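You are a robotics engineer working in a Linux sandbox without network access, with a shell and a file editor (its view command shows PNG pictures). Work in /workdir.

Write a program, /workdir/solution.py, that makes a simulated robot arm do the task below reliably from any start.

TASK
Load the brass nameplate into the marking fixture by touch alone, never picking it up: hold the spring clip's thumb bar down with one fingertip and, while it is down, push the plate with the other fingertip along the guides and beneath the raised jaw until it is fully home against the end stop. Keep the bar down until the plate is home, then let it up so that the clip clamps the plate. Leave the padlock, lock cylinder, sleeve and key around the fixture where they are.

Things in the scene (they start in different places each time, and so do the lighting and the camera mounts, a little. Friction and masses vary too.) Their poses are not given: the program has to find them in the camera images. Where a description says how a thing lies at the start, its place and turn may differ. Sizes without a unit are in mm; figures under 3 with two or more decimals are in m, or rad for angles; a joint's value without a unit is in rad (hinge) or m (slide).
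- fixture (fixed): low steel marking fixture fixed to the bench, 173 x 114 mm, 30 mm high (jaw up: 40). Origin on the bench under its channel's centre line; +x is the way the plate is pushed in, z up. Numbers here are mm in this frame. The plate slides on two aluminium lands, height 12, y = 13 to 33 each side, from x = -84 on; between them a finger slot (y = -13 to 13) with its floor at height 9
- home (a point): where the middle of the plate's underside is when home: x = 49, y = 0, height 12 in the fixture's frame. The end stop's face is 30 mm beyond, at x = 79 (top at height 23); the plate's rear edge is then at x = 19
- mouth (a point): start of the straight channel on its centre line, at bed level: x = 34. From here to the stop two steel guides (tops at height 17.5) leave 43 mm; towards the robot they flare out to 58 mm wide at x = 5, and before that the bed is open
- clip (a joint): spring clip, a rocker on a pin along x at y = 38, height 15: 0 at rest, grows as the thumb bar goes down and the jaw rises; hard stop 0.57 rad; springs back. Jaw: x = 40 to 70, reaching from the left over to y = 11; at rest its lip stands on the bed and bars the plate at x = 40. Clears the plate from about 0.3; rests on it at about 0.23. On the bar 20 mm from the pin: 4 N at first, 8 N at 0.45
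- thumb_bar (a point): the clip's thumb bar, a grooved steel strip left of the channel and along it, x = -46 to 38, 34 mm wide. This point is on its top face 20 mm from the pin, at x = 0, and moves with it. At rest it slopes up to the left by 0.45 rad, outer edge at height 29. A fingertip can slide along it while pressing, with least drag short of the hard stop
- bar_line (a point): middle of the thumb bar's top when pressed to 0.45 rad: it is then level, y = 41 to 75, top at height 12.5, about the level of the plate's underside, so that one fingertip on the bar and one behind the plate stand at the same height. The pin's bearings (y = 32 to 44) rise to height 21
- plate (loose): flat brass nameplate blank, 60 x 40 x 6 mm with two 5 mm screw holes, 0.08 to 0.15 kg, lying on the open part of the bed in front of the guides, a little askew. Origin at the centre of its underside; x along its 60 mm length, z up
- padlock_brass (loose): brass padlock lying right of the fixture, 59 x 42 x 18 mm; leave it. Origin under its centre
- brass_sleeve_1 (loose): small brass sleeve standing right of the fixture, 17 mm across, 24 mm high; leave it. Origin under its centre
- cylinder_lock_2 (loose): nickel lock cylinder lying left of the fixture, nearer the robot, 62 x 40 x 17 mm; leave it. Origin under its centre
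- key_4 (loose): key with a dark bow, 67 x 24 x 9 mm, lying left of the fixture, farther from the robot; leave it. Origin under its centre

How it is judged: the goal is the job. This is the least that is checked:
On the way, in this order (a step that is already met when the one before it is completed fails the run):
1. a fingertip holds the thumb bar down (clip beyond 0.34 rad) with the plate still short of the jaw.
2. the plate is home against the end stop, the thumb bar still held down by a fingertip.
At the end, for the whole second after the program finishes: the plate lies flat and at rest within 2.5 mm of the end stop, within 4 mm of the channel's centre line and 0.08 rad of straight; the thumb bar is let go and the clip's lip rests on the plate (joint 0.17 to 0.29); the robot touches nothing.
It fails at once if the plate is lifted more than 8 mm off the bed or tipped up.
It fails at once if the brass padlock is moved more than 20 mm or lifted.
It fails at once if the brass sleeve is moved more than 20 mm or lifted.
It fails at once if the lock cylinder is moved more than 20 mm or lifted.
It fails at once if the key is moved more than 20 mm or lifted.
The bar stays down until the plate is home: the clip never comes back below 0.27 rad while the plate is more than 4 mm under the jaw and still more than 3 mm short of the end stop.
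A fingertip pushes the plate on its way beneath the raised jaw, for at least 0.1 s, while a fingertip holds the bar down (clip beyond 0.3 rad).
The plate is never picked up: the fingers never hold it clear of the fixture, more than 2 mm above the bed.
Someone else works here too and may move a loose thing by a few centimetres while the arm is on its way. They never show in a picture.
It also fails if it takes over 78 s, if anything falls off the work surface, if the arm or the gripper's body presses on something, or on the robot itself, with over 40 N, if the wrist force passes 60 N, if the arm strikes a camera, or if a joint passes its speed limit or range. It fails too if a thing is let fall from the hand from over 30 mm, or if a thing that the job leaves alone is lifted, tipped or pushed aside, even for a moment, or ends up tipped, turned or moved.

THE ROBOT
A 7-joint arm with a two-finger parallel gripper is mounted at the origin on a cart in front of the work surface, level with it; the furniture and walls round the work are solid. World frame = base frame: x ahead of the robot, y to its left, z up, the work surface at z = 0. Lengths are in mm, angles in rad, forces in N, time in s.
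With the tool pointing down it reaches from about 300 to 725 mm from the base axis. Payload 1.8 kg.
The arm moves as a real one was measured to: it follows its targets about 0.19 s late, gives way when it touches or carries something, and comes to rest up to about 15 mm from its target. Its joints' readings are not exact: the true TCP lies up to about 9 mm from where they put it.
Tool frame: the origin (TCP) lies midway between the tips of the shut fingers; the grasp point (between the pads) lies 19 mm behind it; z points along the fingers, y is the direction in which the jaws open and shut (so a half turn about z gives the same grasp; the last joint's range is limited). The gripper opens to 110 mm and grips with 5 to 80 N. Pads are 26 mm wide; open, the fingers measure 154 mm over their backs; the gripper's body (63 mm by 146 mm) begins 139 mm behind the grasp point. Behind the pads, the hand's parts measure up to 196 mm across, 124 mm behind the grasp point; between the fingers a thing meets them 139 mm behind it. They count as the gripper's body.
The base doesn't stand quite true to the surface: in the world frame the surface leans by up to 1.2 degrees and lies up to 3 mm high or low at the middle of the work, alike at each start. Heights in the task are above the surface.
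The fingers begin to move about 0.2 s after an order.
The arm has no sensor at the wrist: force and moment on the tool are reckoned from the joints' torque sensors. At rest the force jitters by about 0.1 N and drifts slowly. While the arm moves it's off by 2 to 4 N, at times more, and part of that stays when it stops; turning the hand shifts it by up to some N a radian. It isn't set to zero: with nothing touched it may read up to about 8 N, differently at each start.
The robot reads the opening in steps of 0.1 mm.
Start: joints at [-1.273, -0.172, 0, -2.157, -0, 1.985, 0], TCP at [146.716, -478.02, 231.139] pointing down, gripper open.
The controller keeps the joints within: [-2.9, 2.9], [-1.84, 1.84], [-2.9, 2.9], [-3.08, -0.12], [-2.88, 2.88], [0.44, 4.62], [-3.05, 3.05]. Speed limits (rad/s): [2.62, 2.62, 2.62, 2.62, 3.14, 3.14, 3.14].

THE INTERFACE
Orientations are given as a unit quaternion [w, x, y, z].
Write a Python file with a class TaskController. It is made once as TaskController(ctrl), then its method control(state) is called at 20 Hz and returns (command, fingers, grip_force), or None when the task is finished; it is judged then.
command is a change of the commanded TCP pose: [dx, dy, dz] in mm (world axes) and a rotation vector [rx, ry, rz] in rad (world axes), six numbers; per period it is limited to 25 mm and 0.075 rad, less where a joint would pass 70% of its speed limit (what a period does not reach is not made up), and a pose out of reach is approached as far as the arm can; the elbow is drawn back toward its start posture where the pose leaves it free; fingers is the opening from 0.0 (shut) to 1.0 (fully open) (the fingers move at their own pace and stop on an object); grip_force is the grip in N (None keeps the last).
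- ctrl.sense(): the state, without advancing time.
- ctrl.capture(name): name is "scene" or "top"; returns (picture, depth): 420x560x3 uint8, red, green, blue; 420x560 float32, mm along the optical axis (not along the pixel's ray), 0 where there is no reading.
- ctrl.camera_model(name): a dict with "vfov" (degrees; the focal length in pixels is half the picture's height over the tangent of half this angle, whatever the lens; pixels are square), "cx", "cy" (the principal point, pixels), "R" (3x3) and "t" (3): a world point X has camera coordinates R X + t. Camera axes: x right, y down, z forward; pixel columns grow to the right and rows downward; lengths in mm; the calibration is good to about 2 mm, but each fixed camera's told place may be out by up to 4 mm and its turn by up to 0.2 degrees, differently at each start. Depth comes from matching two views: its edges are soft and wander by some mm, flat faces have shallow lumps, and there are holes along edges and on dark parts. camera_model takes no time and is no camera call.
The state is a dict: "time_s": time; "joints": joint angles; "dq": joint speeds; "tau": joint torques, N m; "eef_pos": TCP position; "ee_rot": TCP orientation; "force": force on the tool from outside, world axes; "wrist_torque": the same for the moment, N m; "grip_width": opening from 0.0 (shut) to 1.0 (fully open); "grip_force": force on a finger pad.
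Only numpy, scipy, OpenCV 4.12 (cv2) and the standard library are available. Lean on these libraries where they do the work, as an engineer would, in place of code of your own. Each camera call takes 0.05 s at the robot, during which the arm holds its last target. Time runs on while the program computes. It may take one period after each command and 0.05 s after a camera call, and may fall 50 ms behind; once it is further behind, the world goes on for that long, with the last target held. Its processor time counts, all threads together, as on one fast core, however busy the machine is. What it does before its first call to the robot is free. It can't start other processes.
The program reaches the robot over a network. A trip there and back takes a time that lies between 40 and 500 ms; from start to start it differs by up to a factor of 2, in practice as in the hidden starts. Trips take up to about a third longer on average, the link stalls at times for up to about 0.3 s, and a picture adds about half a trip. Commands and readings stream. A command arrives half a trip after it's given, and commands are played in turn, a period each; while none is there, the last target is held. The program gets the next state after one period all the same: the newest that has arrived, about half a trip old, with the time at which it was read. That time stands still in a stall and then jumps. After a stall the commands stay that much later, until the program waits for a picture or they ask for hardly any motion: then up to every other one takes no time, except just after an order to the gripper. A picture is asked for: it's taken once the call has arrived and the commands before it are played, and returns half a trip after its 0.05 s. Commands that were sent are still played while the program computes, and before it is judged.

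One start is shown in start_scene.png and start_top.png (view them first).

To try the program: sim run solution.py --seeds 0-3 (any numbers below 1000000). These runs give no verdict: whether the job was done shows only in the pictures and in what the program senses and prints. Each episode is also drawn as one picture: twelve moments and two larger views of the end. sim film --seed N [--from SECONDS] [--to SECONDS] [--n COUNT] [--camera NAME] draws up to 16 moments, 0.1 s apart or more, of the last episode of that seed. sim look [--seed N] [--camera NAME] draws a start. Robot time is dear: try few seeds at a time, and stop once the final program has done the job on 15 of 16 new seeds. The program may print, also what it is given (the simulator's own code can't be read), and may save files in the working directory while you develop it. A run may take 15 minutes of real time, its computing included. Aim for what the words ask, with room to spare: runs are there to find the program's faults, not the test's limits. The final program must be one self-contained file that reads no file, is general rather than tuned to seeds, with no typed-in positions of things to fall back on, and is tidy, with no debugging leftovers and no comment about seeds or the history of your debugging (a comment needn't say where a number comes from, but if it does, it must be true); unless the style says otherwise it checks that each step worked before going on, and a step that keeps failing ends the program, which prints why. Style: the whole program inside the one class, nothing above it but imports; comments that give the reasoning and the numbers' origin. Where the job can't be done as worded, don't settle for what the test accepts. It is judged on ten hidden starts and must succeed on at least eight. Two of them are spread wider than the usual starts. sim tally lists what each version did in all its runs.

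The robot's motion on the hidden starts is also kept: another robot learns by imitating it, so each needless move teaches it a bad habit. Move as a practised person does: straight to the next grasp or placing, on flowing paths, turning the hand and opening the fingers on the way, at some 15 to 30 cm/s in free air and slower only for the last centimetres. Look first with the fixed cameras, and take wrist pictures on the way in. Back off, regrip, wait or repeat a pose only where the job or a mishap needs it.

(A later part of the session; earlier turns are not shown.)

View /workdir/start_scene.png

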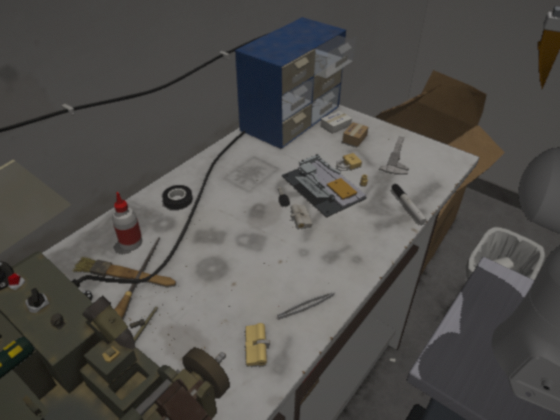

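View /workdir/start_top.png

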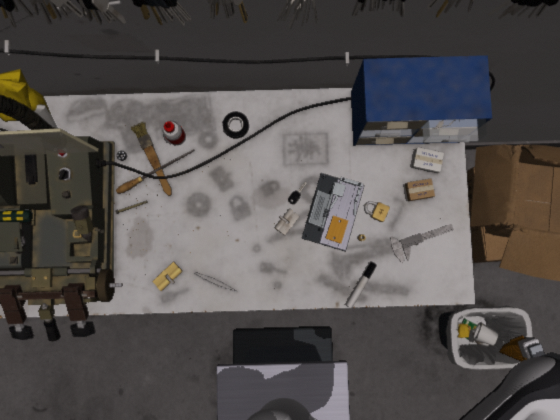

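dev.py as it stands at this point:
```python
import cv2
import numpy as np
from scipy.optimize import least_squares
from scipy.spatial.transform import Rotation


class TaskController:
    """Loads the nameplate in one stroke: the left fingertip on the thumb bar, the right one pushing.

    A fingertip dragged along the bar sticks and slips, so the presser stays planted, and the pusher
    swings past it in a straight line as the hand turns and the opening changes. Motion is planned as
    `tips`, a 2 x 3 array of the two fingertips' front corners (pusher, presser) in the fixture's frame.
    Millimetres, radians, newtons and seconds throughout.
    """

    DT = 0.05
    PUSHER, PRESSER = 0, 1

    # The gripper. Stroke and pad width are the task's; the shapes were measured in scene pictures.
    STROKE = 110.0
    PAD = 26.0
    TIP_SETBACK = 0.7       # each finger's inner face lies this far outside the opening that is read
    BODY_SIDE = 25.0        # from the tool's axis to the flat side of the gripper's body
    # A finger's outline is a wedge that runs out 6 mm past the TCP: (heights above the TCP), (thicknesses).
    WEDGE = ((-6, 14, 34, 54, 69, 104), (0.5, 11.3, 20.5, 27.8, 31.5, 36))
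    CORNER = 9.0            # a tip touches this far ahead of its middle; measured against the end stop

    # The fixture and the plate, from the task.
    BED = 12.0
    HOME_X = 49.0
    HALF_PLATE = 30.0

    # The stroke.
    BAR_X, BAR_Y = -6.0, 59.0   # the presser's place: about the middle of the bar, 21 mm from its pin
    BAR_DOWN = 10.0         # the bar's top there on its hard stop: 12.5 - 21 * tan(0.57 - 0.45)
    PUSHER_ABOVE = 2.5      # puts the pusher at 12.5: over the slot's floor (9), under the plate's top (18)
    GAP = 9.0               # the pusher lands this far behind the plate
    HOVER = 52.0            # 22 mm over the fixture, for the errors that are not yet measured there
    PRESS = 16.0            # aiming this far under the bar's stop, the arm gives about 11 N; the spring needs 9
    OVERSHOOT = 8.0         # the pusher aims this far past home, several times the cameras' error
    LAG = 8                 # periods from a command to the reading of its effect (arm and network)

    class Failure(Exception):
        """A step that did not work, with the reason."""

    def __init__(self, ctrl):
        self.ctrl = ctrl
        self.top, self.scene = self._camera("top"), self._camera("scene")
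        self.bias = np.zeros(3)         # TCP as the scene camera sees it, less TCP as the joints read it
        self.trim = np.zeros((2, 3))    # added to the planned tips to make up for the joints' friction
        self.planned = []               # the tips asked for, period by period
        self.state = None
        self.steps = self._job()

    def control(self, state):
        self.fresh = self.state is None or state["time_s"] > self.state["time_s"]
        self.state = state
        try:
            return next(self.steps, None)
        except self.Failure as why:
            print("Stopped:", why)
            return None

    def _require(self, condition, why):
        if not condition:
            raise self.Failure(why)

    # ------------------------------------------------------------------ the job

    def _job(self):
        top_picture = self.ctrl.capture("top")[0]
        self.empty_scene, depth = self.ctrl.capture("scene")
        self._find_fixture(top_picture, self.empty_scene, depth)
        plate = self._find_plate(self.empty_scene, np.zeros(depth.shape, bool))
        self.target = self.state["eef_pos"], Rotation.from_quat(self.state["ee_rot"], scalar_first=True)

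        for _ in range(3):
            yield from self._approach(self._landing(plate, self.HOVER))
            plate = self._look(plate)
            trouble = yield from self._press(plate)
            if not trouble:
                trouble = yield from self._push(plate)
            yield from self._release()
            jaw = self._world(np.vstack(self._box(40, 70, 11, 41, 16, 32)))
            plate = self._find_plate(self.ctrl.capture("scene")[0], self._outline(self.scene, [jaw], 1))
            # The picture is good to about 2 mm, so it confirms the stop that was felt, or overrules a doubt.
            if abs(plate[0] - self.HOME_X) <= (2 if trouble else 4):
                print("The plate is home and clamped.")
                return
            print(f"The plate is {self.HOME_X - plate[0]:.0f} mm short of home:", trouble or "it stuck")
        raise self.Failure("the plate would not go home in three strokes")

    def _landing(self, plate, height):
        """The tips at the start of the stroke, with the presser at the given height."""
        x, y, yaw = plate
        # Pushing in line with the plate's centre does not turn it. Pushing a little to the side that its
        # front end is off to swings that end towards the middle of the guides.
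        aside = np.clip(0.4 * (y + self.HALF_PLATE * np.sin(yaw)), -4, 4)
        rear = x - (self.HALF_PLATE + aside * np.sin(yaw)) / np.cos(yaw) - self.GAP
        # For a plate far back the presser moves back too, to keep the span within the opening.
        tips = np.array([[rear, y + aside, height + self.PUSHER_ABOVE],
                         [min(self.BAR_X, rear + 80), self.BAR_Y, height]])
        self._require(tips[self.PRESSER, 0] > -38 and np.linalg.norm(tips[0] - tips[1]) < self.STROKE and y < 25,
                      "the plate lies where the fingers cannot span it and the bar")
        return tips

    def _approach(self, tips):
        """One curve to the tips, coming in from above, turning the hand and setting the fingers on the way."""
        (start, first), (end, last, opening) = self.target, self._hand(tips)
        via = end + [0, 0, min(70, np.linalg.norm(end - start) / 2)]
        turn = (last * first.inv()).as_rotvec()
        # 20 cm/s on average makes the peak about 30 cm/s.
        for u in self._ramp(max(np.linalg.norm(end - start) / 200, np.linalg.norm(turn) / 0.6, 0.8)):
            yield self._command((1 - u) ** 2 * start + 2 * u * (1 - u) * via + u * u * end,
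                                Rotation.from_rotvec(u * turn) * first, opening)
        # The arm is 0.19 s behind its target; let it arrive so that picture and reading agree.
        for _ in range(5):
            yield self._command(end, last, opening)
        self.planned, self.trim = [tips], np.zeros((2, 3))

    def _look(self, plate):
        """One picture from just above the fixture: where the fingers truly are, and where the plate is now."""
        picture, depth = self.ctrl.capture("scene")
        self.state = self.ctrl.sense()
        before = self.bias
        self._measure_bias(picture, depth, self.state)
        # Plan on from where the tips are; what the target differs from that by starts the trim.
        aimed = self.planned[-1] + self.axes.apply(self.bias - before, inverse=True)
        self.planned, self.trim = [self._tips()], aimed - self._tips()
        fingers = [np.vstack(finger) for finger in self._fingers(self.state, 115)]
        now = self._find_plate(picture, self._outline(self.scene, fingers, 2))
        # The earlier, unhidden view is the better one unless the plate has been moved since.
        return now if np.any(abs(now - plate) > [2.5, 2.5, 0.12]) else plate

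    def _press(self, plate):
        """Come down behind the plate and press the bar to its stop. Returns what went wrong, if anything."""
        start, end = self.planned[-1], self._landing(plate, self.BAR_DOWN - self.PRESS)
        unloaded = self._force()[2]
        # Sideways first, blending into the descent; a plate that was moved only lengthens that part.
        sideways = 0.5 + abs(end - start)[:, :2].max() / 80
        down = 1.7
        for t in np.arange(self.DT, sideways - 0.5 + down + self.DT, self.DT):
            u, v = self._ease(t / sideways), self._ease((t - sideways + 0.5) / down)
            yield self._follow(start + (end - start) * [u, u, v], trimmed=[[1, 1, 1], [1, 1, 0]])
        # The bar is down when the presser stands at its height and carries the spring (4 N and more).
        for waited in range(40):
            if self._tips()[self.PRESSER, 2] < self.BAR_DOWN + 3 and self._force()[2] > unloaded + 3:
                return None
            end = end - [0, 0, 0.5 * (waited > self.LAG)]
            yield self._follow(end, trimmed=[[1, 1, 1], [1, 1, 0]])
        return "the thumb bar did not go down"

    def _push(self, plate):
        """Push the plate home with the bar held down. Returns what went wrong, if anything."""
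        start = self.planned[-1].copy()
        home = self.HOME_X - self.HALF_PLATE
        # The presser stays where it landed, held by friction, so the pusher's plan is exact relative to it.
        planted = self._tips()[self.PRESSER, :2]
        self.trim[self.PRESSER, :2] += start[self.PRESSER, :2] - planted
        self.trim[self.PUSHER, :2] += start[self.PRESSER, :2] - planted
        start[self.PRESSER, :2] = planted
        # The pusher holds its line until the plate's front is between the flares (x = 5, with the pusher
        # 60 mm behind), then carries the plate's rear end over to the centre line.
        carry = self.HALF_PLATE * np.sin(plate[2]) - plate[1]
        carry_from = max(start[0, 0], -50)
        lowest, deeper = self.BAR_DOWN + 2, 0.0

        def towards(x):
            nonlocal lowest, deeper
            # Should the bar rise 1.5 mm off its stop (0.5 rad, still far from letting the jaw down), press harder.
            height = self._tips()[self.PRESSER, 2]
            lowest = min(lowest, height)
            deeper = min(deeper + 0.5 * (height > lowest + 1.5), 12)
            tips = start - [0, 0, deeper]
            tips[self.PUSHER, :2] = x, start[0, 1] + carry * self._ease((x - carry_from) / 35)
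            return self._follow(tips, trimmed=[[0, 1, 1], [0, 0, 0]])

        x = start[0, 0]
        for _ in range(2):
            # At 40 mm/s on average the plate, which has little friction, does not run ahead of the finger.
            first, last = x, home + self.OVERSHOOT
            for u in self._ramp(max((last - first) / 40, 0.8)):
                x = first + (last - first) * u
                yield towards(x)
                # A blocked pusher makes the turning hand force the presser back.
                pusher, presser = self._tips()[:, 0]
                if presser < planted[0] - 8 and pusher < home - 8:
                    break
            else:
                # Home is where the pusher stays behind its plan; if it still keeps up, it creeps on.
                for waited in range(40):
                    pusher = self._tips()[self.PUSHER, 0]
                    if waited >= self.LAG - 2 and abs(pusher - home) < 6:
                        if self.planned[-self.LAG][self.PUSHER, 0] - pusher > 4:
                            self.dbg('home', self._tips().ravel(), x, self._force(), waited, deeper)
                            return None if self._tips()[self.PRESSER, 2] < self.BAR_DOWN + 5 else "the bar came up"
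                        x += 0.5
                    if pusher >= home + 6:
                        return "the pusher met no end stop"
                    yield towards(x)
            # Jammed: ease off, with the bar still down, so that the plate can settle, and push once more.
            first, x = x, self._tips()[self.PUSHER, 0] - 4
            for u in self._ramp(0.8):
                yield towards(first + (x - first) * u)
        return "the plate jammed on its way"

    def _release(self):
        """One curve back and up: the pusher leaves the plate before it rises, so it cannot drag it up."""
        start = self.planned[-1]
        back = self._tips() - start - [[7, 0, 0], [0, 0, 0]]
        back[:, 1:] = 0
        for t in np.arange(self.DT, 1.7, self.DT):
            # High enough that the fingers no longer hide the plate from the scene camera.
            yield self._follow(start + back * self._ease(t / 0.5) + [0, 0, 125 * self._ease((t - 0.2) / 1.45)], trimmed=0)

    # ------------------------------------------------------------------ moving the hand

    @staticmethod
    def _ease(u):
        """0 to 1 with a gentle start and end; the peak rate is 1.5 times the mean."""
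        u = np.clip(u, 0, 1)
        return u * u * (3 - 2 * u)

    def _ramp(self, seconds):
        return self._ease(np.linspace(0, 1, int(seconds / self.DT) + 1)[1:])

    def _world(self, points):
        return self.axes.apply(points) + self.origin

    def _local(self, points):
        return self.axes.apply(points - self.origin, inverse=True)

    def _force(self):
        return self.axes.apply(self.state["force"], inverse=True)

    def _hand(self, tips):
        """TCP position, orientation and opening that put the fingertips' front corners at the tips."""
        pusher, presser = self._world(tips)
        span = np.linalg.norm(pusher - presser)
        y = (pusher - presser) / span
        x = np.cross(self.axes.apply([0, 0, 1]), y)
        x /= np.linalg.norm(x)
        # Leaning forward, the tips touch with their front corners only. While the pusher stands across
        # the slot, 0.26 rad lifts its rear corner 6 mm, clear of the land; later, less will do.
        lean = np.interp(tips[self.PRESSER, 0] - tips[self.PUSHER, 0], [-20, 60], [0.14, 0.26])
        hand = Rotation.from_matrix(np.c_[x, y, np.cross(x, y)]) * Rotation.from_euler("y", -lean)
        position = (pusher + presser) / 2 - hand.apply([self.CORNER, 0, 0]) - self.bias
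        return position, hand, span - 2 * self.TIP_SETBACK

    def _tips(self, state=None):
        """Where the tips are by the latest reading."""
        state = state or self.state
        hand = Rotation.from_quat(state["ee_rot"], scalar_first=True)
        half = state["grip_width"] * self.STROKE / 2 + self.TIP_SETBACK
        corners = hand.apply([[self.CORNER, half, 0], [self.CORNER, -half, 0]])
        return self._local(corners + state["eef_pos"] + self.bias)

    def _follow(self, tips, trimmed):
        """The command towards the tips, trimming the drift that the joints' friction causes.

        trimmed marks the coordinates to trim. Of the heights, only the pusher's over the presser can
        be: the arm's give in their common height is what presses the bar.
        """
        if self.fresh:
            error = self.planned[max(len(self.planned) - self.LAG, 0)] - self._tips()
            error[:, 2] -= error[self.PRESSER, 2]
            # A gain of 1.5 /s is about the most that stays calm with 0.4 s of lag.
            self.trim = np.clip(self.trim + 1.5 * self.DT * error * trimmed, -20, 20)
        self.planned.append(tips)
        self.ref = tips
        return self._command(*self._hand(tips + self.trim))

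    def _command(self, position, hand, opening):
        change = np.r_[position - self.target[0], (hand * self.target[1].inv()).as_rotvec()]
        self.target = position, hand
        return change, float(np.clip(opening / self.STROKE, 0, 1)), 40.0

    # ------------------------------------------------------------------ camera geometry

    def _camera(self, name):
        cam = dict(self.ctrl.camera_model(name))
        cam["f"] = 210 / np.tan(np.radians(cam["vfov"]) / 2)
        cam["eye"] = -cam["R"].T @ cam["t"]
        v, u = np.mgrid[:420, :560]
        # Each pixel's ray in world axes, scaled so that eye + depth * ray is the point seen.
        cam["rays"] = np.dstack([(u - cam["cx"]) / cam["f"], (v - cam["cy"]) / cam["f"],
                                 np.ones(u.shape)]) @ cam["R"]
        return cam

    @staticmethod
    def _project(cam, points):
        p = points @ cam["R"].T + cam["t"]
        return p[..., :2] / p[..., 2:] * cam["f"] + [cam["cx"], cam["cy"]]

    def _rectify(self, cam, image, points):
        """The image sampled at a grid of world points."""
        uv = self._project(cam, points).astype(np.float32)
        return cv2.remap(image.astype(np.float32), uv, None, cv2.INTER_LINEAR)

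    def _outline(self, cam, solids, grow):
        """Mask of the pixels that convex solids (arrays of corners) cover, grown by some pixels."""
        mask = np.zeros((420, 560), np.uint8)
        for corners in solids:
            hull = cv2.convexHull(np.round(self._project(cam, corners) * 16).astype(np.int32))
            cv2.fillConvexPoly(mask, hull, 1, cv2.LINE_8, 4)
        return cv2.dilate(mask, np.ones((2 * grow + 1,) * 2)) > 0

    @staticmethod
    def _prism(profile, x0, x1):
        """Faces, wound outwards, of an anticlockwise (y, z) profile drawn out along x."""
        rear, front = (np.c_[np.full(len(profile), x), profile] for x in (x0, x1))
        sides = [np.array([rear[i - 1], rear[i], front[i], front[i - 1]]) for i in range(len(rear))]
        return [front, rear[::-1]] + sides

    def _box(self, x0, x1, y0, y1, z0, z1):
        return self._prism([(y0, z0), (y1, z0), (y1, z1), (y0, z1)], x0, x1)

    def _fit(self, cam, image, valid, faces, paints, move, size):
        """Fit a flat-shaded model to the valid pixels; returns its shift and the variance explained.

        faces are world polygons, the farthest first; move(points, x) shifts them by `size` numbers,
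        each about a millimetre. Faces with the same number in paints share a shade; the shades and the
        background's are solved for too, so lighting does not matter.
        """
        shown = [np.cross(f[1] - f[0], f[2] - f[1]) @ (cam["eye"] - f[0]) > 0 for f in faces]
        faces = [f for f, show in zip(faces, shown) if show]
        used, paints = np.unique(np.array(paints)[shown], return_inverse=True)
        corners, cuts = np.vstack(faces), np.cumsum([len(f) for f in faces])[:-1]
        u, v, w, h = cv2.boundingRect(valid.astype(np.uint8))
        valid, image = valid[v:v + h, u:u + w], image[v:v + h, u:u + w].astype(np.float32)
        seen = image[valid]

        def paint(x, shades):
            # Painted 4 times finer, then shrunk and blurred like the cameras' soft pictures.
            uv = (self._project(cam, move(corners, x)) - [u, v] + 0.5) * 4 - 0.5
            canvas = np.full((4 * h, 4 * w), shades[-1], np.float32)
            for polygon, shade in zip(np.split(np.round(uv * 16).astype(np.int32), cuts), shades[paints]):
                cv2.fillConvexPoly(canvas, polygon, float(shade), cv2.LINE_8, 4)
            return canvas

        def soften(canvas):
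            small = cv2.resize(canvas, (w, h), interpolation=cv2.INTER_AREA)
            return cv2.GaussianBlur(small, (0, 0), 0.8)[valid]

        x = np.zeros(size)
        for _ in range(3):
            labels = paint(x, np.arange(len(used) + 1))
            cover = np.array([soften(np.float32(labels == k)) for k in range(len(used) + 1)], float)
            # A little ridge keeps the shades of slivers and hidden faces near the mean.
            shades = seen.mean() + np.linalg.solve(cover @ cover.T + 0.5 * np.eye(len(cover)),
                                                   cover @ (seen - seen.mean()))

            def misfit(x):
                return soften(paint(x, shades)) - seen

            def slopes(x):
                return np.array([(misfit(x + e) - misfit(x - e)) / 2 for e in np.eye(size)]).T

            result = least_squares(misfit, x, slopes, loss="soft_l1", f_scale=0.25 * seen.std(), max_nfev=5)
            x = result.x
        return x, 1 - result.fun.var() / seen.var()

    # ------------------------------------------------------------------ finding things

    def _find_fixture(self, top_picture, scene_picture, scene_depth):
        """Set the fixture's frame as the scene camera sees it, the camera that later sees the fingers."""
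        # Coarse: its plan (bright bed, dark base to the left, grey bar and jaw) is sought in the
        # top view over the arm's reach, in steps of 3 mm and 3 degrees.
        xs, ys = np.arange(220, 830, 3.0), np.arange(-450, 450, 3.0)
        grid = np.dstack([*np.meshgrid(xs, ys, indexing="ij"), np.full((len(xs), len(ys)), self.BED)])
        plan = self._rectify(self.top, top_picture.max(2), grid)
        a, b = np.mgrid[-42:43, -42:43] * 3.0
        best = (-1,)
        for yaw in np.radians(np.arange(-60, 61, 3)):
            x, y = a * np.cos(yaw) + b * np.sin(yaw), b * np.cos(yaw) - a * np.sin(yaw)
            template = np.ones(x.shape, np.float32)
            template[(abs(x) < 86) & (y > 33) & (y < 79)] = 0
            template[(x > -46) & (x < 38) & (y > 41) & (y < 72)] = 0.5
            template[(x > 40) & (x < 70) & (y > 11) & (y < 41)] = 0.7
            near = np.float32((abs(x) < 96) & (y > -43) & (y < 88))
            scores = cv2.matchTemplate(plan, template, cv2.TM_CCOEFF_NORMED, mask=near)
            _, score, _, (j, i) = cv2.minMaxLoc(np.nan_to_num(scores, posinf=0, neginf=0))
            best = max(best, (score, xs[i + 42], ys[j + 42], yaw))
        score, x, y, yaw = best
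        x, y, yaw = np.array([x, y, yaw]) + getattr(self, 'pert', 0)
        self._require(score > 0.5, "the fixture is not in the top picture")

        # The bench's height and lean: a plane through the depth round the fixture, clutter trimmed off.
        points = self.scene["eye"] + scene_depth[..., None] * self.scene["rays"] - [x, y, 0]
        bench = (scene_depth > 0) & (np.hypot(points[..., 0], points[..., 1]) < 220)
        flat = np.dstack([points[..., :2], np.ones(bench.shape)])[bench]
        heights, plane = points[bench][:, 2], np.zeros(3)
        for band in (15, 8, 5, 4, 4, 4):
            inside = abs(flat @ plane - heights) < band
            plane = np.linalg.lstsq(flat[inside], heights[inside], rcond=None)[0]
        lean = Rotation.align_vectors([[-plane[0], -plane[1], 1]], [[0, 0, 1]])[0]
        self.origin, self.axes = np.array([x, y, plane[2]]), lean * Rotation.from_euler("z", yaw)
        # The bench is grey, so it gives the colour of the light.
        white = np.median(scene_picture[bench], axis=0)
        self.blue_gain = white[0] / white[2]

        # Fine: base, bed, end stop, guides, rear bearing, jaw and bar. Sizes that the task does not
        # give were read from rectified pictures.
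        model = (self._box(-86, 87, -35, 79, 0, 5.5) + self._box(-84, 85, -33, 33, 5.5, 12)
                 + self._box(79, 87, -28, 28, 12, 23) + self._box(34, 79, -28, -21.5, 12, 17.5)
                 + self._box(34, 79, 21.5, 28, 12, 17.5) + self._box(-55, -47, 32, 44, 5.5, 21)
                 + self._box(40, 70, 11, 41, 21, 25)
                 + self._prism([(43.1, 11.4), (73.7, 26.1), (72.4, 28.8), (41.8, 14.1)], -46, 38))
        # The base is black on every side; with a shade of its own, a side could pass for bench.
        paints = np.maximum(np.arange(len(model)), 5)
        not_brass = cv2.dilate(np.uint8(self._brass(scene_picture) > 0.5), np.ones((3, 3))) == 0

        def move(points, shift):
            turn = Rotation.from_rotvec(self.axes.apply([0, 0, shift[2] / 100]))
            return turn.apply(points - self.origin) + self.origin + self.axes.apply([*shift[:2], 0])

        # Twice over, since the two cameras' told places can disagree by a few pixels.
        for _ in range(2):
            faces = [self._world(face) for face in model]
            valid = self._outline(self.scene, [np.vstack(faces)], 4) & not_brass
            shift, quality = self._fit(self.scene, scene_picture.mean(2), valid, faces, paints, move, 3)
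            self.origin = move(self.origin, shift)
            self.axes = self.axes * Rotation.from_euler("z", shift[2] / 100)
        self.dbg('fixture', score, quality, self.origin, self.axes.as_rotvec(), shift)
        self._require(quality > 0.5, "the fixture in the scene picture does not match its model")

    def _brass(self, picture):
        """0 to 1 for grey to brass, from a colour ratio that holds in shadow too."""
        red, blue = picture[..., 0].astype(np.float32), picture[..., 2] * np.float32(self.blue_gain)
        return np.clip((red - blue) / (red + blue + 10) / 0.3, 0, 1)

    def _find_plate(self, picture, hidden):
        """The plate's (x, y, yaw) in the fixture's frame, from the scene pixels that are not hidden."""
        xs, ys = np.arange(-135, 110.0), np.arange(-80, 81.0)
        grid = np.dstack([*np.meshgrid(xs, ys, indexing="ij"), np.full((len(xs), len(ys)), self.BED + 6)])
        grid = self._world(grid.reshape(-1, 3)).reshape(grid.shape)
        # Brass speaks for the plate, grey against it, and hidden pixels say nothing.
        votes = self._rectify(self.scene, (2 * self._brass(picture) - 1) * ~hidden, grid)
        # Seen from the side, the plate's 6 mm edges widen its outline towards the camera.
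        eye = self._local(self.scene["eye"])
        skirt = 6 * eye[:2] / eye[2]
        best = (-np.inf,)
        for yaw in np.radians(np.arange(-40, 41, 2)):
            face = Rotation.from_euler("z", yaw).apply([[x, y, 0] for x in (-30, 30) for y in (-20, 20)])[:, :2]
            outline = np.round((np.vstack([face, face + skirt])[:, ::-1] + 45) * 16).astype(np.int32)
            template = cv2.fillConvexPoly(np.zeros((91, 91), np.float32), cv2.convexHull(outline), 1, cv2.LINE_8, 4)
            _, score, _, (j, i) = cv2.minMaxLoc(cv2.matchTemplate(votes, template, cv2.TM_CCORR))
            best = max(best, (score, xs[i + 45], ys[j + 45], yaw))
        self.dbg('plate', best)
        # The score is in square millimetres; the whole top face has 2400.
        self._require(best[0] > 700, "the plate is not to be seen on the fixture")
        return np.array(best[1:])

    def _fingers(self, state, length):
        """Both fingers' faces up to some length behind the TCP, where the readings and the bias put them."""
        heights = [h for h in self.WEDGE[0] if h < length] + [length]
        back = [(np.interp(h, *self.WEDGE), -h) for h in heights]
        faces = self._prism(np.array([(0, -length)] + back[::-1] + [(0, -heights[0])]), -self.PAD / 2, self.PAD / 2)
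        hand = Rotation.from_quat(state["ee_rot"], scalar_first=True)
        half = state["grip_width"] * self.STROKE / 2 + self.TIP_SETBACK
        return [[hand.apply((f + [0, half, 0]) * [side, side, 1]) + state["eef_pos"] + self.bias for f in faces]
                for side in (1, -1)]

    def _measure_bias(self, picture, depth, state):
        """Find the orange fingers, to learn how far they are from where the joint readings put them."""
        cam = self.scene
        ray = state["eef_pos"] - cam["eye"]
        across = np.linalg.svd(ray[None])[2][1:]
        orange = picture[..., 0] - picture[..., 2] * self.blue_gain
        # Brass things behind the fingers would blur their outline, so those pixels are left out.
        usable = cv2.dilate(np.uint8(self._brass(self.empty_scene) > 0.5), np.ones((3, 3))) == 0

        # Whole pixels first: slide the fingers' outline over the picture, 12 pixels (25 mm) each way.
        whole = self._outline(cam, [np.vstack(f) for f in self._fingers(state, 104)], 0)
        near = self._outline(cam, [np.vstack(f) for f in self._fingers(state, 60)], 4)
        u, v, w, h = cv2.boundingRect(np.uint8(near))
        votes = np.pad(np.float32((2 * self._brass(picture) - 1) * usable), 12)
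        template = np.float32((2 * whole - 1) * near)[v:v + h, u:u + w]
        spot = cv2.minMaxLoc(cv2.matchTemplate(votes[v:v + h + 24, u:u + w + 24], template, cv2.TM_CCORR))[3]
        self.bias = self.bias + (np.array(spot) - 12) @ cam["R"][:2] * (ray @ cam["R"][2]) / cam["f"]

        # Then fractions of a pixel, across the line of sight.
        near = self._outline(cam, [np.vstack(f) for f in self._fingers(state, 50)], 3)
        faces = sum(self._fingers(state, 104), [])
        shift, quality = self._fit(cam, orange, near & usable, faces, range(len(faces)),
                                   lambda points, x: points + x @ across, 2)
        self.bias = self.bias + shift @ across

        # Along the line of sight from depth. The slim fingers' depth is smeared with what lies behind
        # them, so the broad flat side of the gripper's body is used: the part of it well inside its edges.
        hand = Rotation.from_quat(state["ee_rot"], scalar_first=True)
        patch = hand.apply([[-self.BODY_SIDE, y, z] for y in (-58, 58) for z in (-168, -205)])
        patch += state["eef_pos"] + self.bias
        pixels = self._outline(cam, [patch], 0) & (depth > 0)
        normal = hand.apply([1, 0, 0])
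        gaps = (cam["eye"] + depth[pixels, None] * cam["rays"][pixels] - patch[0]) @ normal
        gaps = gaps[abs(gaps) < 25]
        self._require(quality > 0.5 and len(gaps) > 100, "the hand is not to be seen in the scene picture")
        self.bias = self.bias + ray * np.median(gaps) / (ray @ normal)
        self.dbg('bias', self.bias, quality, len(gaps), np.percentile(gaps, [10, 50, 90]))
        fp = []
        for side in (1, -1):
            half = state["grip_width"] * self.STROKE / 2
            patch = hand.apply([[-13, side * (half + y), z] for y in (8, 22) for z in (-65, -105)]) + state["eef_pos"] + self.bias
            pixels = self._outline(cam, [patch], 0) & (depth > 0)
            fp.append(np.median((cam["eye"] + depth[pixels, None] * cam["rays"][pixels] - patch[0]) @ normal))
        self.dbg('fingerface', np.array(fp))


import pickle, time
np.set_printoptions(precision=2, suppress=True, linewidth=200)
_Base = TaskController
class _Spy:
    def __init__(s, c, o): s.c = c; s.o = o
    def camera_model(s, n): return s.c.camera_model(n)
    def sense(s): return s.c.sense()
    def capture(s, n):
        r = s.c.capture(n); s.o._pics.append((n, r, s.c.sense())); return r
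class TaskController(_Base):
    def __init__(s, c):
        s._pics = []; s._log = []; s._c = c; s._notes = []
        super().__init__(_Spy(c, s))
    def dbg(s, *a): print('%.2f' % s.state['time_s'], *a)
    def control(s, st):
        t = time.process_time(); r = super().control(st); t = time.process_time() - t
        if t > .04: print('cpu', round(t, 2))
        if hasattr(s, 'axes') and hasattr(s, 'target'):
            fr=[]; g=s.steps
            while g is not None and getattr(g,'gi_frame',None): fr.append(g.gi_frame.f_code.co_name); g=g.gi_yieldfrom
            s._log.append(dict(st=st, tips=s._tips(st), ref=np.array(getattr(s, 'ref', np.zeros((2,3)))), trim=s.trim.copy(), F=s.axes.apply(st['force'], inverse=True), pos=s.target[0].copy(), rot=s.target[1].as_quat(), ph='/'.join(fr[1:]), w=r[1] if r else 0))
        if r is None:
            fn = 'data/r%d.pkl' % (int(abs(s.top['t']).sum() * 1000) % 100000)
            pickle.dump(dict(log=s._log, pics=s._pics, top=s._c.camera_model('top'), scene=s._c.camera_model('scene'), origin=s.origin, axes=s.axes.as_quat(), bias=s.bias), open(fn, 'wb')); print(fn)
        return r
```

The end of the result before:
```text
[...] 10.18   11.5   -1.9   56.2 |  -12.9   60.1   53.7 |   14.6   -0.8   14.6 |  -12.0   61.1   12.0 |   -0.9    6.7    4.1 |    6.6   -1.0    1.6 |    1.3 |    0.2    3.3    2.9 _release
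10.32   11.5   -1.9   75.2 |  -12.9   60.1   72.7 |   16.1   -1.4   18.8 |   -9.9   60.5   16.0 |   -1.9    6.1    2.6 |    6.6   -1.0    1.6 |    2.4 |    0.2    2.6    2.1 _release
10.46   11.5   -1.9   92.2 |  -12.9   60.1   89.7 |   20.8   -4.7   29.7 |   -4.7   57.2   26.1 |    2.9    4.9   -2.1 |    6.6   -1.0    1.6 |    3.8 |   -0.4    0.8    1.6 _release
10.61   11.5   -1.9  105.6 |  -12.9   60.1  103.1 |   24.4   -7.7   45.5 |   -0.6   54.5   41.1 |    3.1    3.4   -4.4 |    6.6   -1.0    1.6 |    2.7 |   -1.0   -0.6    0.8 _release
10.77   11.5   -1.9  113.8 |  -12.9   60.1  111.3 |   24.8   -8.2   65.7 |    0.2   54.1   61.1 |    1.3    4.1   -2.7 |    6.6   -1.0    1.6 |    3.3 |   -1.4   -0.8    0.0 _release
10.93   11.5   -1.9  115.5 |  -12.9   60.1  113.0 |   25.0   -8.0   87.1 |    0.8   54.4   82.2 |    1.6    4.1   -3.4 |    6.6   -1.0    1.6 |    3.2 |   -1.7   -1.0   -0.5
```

```bash
cd /workdir; python3 - <<'E'
import re
s=open('head.txt').read()+open('vision.txt').read()
def between(a,b,new):
    global s
    i=s.index(a); j=s.index(b,i); s=s[:i]+new+s[j:]
def rep(a,b):
    global s
    assert a in s,a
    s=s.replace(a,b)
s=s[:s.index("        self.dbg('bias'")]
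s=re.sub(r"(?m)^ *self\.dbg\(.*\n","",s)
rep("        x, y, yaw = np.array([x, y, yaw]) + getattr(self, 'pert', 0)\n","")
rep("        self.ref = tips\n","")
rep("""    def _tips(self, state=None):
        \"\"\"Where the tips are by the latest reading.\"\"\"
        state = state or self.state
""","""    def _tips(self):
        \"\"\"Where the tips are by the latest reading.\"\"\"
        state = self.state
""")
rep("""    PRESS = 16.0            # aiming this far under the bar's stop, the arm gives about 11 N; the spring needs 9""",
"""    PRESS = 18.0            # aiming this far under the bar's stop gives some 12 N; the spring needs 9""")
rep("""        self.state = None
""","""        self.state, self.fresh = None, True
""")
rep("""        self.fresh = self.state""","""        # While the link stalls, the same reading comes again; it must not be acted on twice.
        self.fresh = self.state""")
between("            jaw = self._world","    def _landing",'''            plate = self._inspect()
            # The picture is good to about 2 mm, so it confirms the stop that was felt, or overrules a doubt.
            if abs(plate[0] - self.HOME_X) <= (2 if trouble else 4):
                print(f"The plate is home under the clip, seen at x = {plate[0]:.0f}, y = {plate[1]:.0f} mm"
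                      + (f", although {trouble}." if trouble else "."))
                return
            print(f"The plate is {self.HOME_X - plate[0]:.0f} mm short of home:", trouble or "it stuck")
        raise self.Failure("the plate would not go home in three strokes")

''')
rep("np.clip(0.4 * (y + self.HALF_PLATE * np.sin(yaw)), -4, 4)","np.clip(0.5 * (y + self.HALF_PLATE * np.sin(yaw)), -7, 7)")
rep("down = 1.7","down = 1.35")
between("        # The presser stays where it landed","    # ------------------------------------------------------------------ moving",'''        # Friction holds the presser where it landed, so the pusher is planned from there. The landing
        # error goes into both tips' trim: it then only leans on the bar, and does not misplace the pusher.
        planted = self._tips()[self.PRESSER, :2]
        self.trim[:, :2] += start[self.PRESSER, :2] - planted
        start[self.PRESSER, :2] = planted
        # The pusher holds its line until the plate's front is between the flares (x = 5, with the pusher
        # 60 mm behind), then carries the plate's rear end over to the centre line, staying inside the slot.
        rear_y = plate[1] - self.HALF_PLATE * np.sin(plate[2])
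        carry = np.clip(start[self.PUSHER, 1] - rear_y, -4, 4) - start[self.PUSHER, 1]
        carry_from = max(start[self.PUSHER, 0], -50)
        lowest, deeper = self.BAR_DOWN + 2, 0.0

        def towards(x):
            nonlocal lowest, deeper
            # Should the bar rise 2 mm off its stop (to 0.47 rad, the jaw still well clear), press harder.
            height = self._tips()[self.PRESSER, 2]
            lowest = min(lowest, height)
            deeper = min(deeper + 0.5 * (height > lowest + 2), 12)
            tips = start - [0, 0, deeper]
            tips[self.PUSHER, :2] = x, start[self.PUSHER, 1] + carry * self._ease((x - carry_from) / 35)
            return self._follow(tips, trimmed=[[0, 1, 1], [0, 0, 0]])

        x = start[self.PUSHER, 0]
        for _ in range(2):
            # At 40 mm/s on average the plate cannot coast ahead of the finger by more than a millimetre.
            first, last = x, home + self.OVERSHOOT
            for u in self._ramp(max((last - first) / 40, 0.8)):
                x = first + (last - first) * u
                yield towards(x)
                # If the pusher is blocked early, the turning hand forces the presser back along the bar.
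                pusher, presser = self._tips()[:, 0]
                if presser < planted[0] - 8 and pusher < home - self.OVERSHOOT:
                    break
            else:
                # The end stop shows as the pusher standing still near home, well behind its plan.
                reached = []
                for _ in range(40):
                    pusher, presser_height = self._tips()[self.PUSHER, 0], self._tips()[self.PRESSER, 2]
                    reached += [pusher] * self.fresh
                    if pusher > last:
                        return "the pusher met no end stop"
                    if len(reached) > 3 and pusher - reached[-4] < 0.5 and pusher > home - self.OVERSHOOT:
                        if self.planned[-self.LAG][self.PUSHER, 0] - pusher > 4:
                            return None if presser_height < self.BAR_DOWN + 5 else "the thumb bar came up"
                        x += 0.5
                    yield towards(x)
            # Jammed: ease off, with the bar still down, so that the plate can settle before another push.
            first, x = x, self._tips()[self.PUSHER, 0] - 4
            for u in self._ramp(0.8):
                yield towards(first + (x - first) * u)
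        return "the plate jammed on its way"

    def _release(self):
        """One curve back and up: the pusher leaves the plate before it rises, so it cannot drag it up."""
        start = self.planned[-1]
        # Dropping the trim too keeps the hand from springing forward when it comes free.
        back = (self._tips() - start - self.trim - [[8, 0, 0], [0, 0, 0]]) * [1, 0, 0]
        for t in np.arange(self.DT, 1.7, self.DT):
            # To about 115 mm up, where the fingers no longer hide the plate from the scene camera.
            rise = 125 * self._ease((t - 0.2) / 1.45)
            yield self._follow(start + back * self._ease(t / 0.5) + [0, 0, rise], trimmed=0)

    def _inspect(self):
        """Where the plate lies after a stroke, with the jaw over part of it."""
        picture = self.ctrl.capture("scene")[0]
        self.state = self.ctrl.sense()
        jaw = self._world(np.vstack(self._box(40, 70, 11, 41, 16, 32)))
        return self._find_plate(picture, self._outline(self.scene, [jaw] + self._solids(115), 1))

''')
rep("""        fingers = [np.vstack(finger) for finger in self._fingers(self.state, 115)]
        now = self._find_plate(picture, self._outline(self.scene, fingers, 2))""","""        now = self._find_plate(picture, self._outline(self.scene, self._solids(115), 2))""")
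rep("self._measure_bias(picture, depth, self.state)","self._measure_bias(picture, depth)")
rep("def _fingers(self, state, length):","def _fingers(self, length):")
rep("""        heights = [h for""","""        state = self.state
        heights = [h for""")
rep("""    def _measure_bias(self, picture, depth, state):""",'''    def _solids(self, length):
        """The same as two sets of corners."""
        return [np.vstack(faces) for faces in self._fingers(length)]

    def _measure_bias(self, picture, depth):''')
rep("        cam = self.scene\n","        cam, state = self.scene, self.state\n")
s=re.sub(r"\[np\.vstack\(f\) for f in self\._fingers\(state, (\d+)\)\]",r"self._solids(\1)",s)
rep("self._fingers(state, 104)","self._fingers(104)")
rep("best[0] > 700","best[0] > 500")
rep("# The score is in square millimetres; the whole top face has 2400.","# The score is in square millimetres: the whole top face has 2400, under the jaw about half shows.")
open('solution.py','w').write(s)
w=open('wrap.txt').read()
w=w.replace("    def dbg(s","""    def _find_plate(s,*a):
        r=super()._find_plate(*a); s.dbg('plate',r); return r
    def _measure_bias(s,*a):
        super()._measure_bias(*a); s.dbg('bias',s.bias,'fixture',s.origin,s.axes.as_rotvec()[2].round(2))
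    def dbg(s""").replace("tips=s._tips(st)","tips=s._tips()").replace("np.array(getattr(s, 'ref', np.zeros((2,3))))","(s.planned[-1] if s.planned else np.zeros((2,3)))").replace("        if t > .04: print('cpu', round(t, 2))\n","")
open('wrap.txt','w').write(w)
E
cat > sm.py <<'E'
import pickle,sys,numpy as np
np.set_printoptions(precision=1,suppress=True,linewidth=200)
for fn in sys.argv[1:]:
    L=pickle.load(open(fn,'rb'))['log']; ph=np.array([e['ph'] for e in L]); T=np.array([e['tips'] for e in L]); R=np.array([e['ref'] for e in L]); F=np.array([e['F'] for e in L])
    p=np.where(ph=='_push')[0]; r=np.where(ph=='_release')[0]; d=np.where(ph=='_press')[0]
    land=d[np.argmax(T[d,0,2]<19)] if (T[d,0,2]<19).any() else p[0]
    up=r[np.argmax(T[r,0,2]>18.5)]
    print(fn,'hover',T[d[0],1,2].round(),'landerr',(T[land]-R[d[-1]])[:,:2].ravel(),'Lz',np.r_[T[p[6:],1,2].min(),T[p[6:],1,2].max()],'Pz',np.r_[T[p[6:],0,2].min(),T[p[6:],0,2].max()],'Pyerr',np.r_[(T[p[8:],0,1]-R[p[:-8],0,1]).min(),(T[p[8:],0,1]-R[p[:-8],0,1]).max()],'home',T[p[-1],0,:2],'L',T[p[-1],1,:2],'Lxmin',T[r[:15],1,0].min().round(),'up x',T[up,0,0].round(1),'Fz',(F[p,2].max()-F[d[0],2]).round(),'n',len(d),len(p))
E
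cat solution.py wrap.txt > dev.py; sim run dev.py --seeds 4-9 | tee o.txt | grep -v drawn; python3 sm.py $(grep -o 'data/r.*pkl' o.txt)
```

```text
seed 4: ran (12.61 s, 0.27 s of it while the program computed)
  peaks (forces smoothed over 0.04 s; joint_speed as a share of its limit): {'wrist_N': 16.94, 'joint_speed': 0.22}
  printed:
    0.00 plate [-37.    -1.    -0.07]
    4.98 bias [-2.46  1.72  0.33] fixture [555.67  37.93   0.42] -0.29
    4.98 plate [-38.    -1.    -0.03]
    11.22 plate [50.  1.  0.]
    The plate is home under the clip, seen at x = 50, y = 1 mm.
    data/r58811.pkl
seed 5: ran (12.37 s, 0.28 s of it while the program computed)
  peaks (forces smoothed over 0.04 s; joint_speed as a share of its limit): {'wrist_N': 19.54, 'joint_speed': 0.2}
  printed:
    0.00 plate [-44.    -1.    -0.07]
    4.48 bias [1.64 3.34 2.47] fixture [552.24 -23.79   0.63] -0.15
    4.48 plate [-44.    -1.    -0.07]
    11.00 plate [51.    1.    0.03]
    The plate is home under the clip, seen at x = 51, y = 1 mm.
    data/r71981.pkl
seed 6: ran (11.57 s, 0.24 s of it while the program computed)
  peaks (forces smoothed over 0.04 s; joint_speed as a share of its limit): {'wrist_N': 17.27, 'joint_speed': 0.22}
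  printed:
    0.00 plate [-33.     1.    -0.07]
    4.22 bias [2.1  1.86 0.49] fixture [523.44 -87.86  -0.77] -0.09
    4.22 plate [-34.   1.   0.]
    10.21 plate [51.  1.  0.]
    The plate is home under the clip, seen at x = 51, y = 1 mm.
    data/r74957.pkl
seed 7: ran (28.48 s, 0.27 s of it while the program computed)
  peaks (forces smoothed over 0.04 s; joint_speed as a share of its limit): {'wrist_N': 18.5, 'joint_speed': 0.23}
  printed:
    0.00 plate [-41.   3.   0.]
    5.07 bias [-3.28 -0.02 -4.37] fixture [529.77 108.37  -3.56] -0.19
    5.07 plate [-43.     2.     0.07]
    11.93 plate [-21.     7.     0.21]
    The plate is 70 mm short of home: the plate jammed on its way
    13.28 bias [-3.05 -0.04 -4.27] fixture [529.77 108.37  -3.56] -0.19
    13.28 plate [-21.     7.     0.24]
    19.54 plate [-17.     4.     0.35]
    The plate is 66 mm short of home: the plate jammed on its way
    20.88 bias [-3.76 -0.37 -5.53] fixture [529.77 108.37  -3.56] -0.19
    20.88 plate [-19.     3.     0.38]
    27.12 plate [-16.     3.     0.38]
    The plate is 65 mm short of home: the plate jammed on its way
    Stopped: the plate would not go home in three strokes
    data/r42568.pkl
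seed 8: ran (11.77 s, 0.26 s of it while the program computed)
  peaks (forces smoothed over 0.04 s; joint_speed as a share of its limit): {'wrist_N': 17.01, 'joint_speed': 0.22}
  printed:
    0.00 plate [-35.    -1.    -0.03]
    4.41 bias [ 1.89  1.05 -0.52] fixture [502.33   0.24  -0.76] 0.21
    4.41 plate [-35.     0.    -0.03]
    10.41 plate [50.    0.    0.03]
    The plate is home under the clip, seen at x = 50, y = 0 mm.
    data/r61306.pkl
seed 9: ran (12.28 s, 0.27 s of it while the program computed)
  peaks (forces smoothed over 0.04 s; joint_speed as a share of its limit): {'wrist_N': 18.73, 'joint_speed': 0.25}
  printed:
    0.00 plate [-36.     3.     0.07]
    4.50 bias [-3.93  4.21  0.26] fixture [544.51 -47.09  -1.89] 0.2
    4.50 plate [-37.     4.     0.07]
    10.88 plate [49.    1.   -0.03]
    The plate is home under the clip, seen at x = 49, y = 1 mm.
    data/r69904.pkl
6 run
data/r58811.pkl hover 52.0 landerr [1.7 2.8 1.4 3.2] Lz [7.5 9.2] Pz [ 9.1 12.1] Pyerr [-1.7  2.3] home [20.2 -2.2] L [-5.2 66.1] Lxmin -8.0 up x 13.9 Fz 16.0 n 30 55
data/r71981.pkl hover 55.0 landerr [2.6 0.2 2.1 0.8] Lz [ 8.7 10.7] Pz [10.6 13.5] Pyerr [-1.2  1.8] home [21.4 -4.8] L [-5.4 62.1] Lxmin -6.0 up x 16.8 Fz 16.0 n 29 61
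data/r74957.pkl hover 53.0 landerr [1.5 0.4 1.1 0.9] Lz [8.1 9.7] Pz [10.5 12.1] Pyerr [-1.3  1.3] home [19.5 -2.8] L [-6.1 62. ] Lxmin -9.0 up x 15.5 Fz 16.0 n 29 52
data/r42568.pkl hover 48.0 landerr [-18.3  -4.6   0.8   2.2] Lz [ 6.7 12.7] Pz [ 9.4 15.6] Pyerr [-9.6 11.2] home [-57.   13.2] L [-11.1  59.7] Lxmin -14.0 up x -61.8 Fz 16.0 n 90 175
data/r61306.pkl hover 53.0 landerr [2.4 2.  2.3 2.2] Lz [7.7 9.3] Pz [10.1 11.8] Pyerr [-1.6  0.9] home [18.4 -3.7] L [-6.5 60.9] Lxmin -9.0 up x 14.6 Fz 15.0 n 29 53
data/r69904.pkl hover 52.0 landerr [-3.3  1.4 -3.9  2.2] Lz [ 8.6 10.8] Pz [10.9 12.3] Pyerr [-3.   0.4] home [18.8  1. ] L [-12.1  59.6] Lxmin -15.0 up x 13.3 Fz 16.0 n 30 56
```

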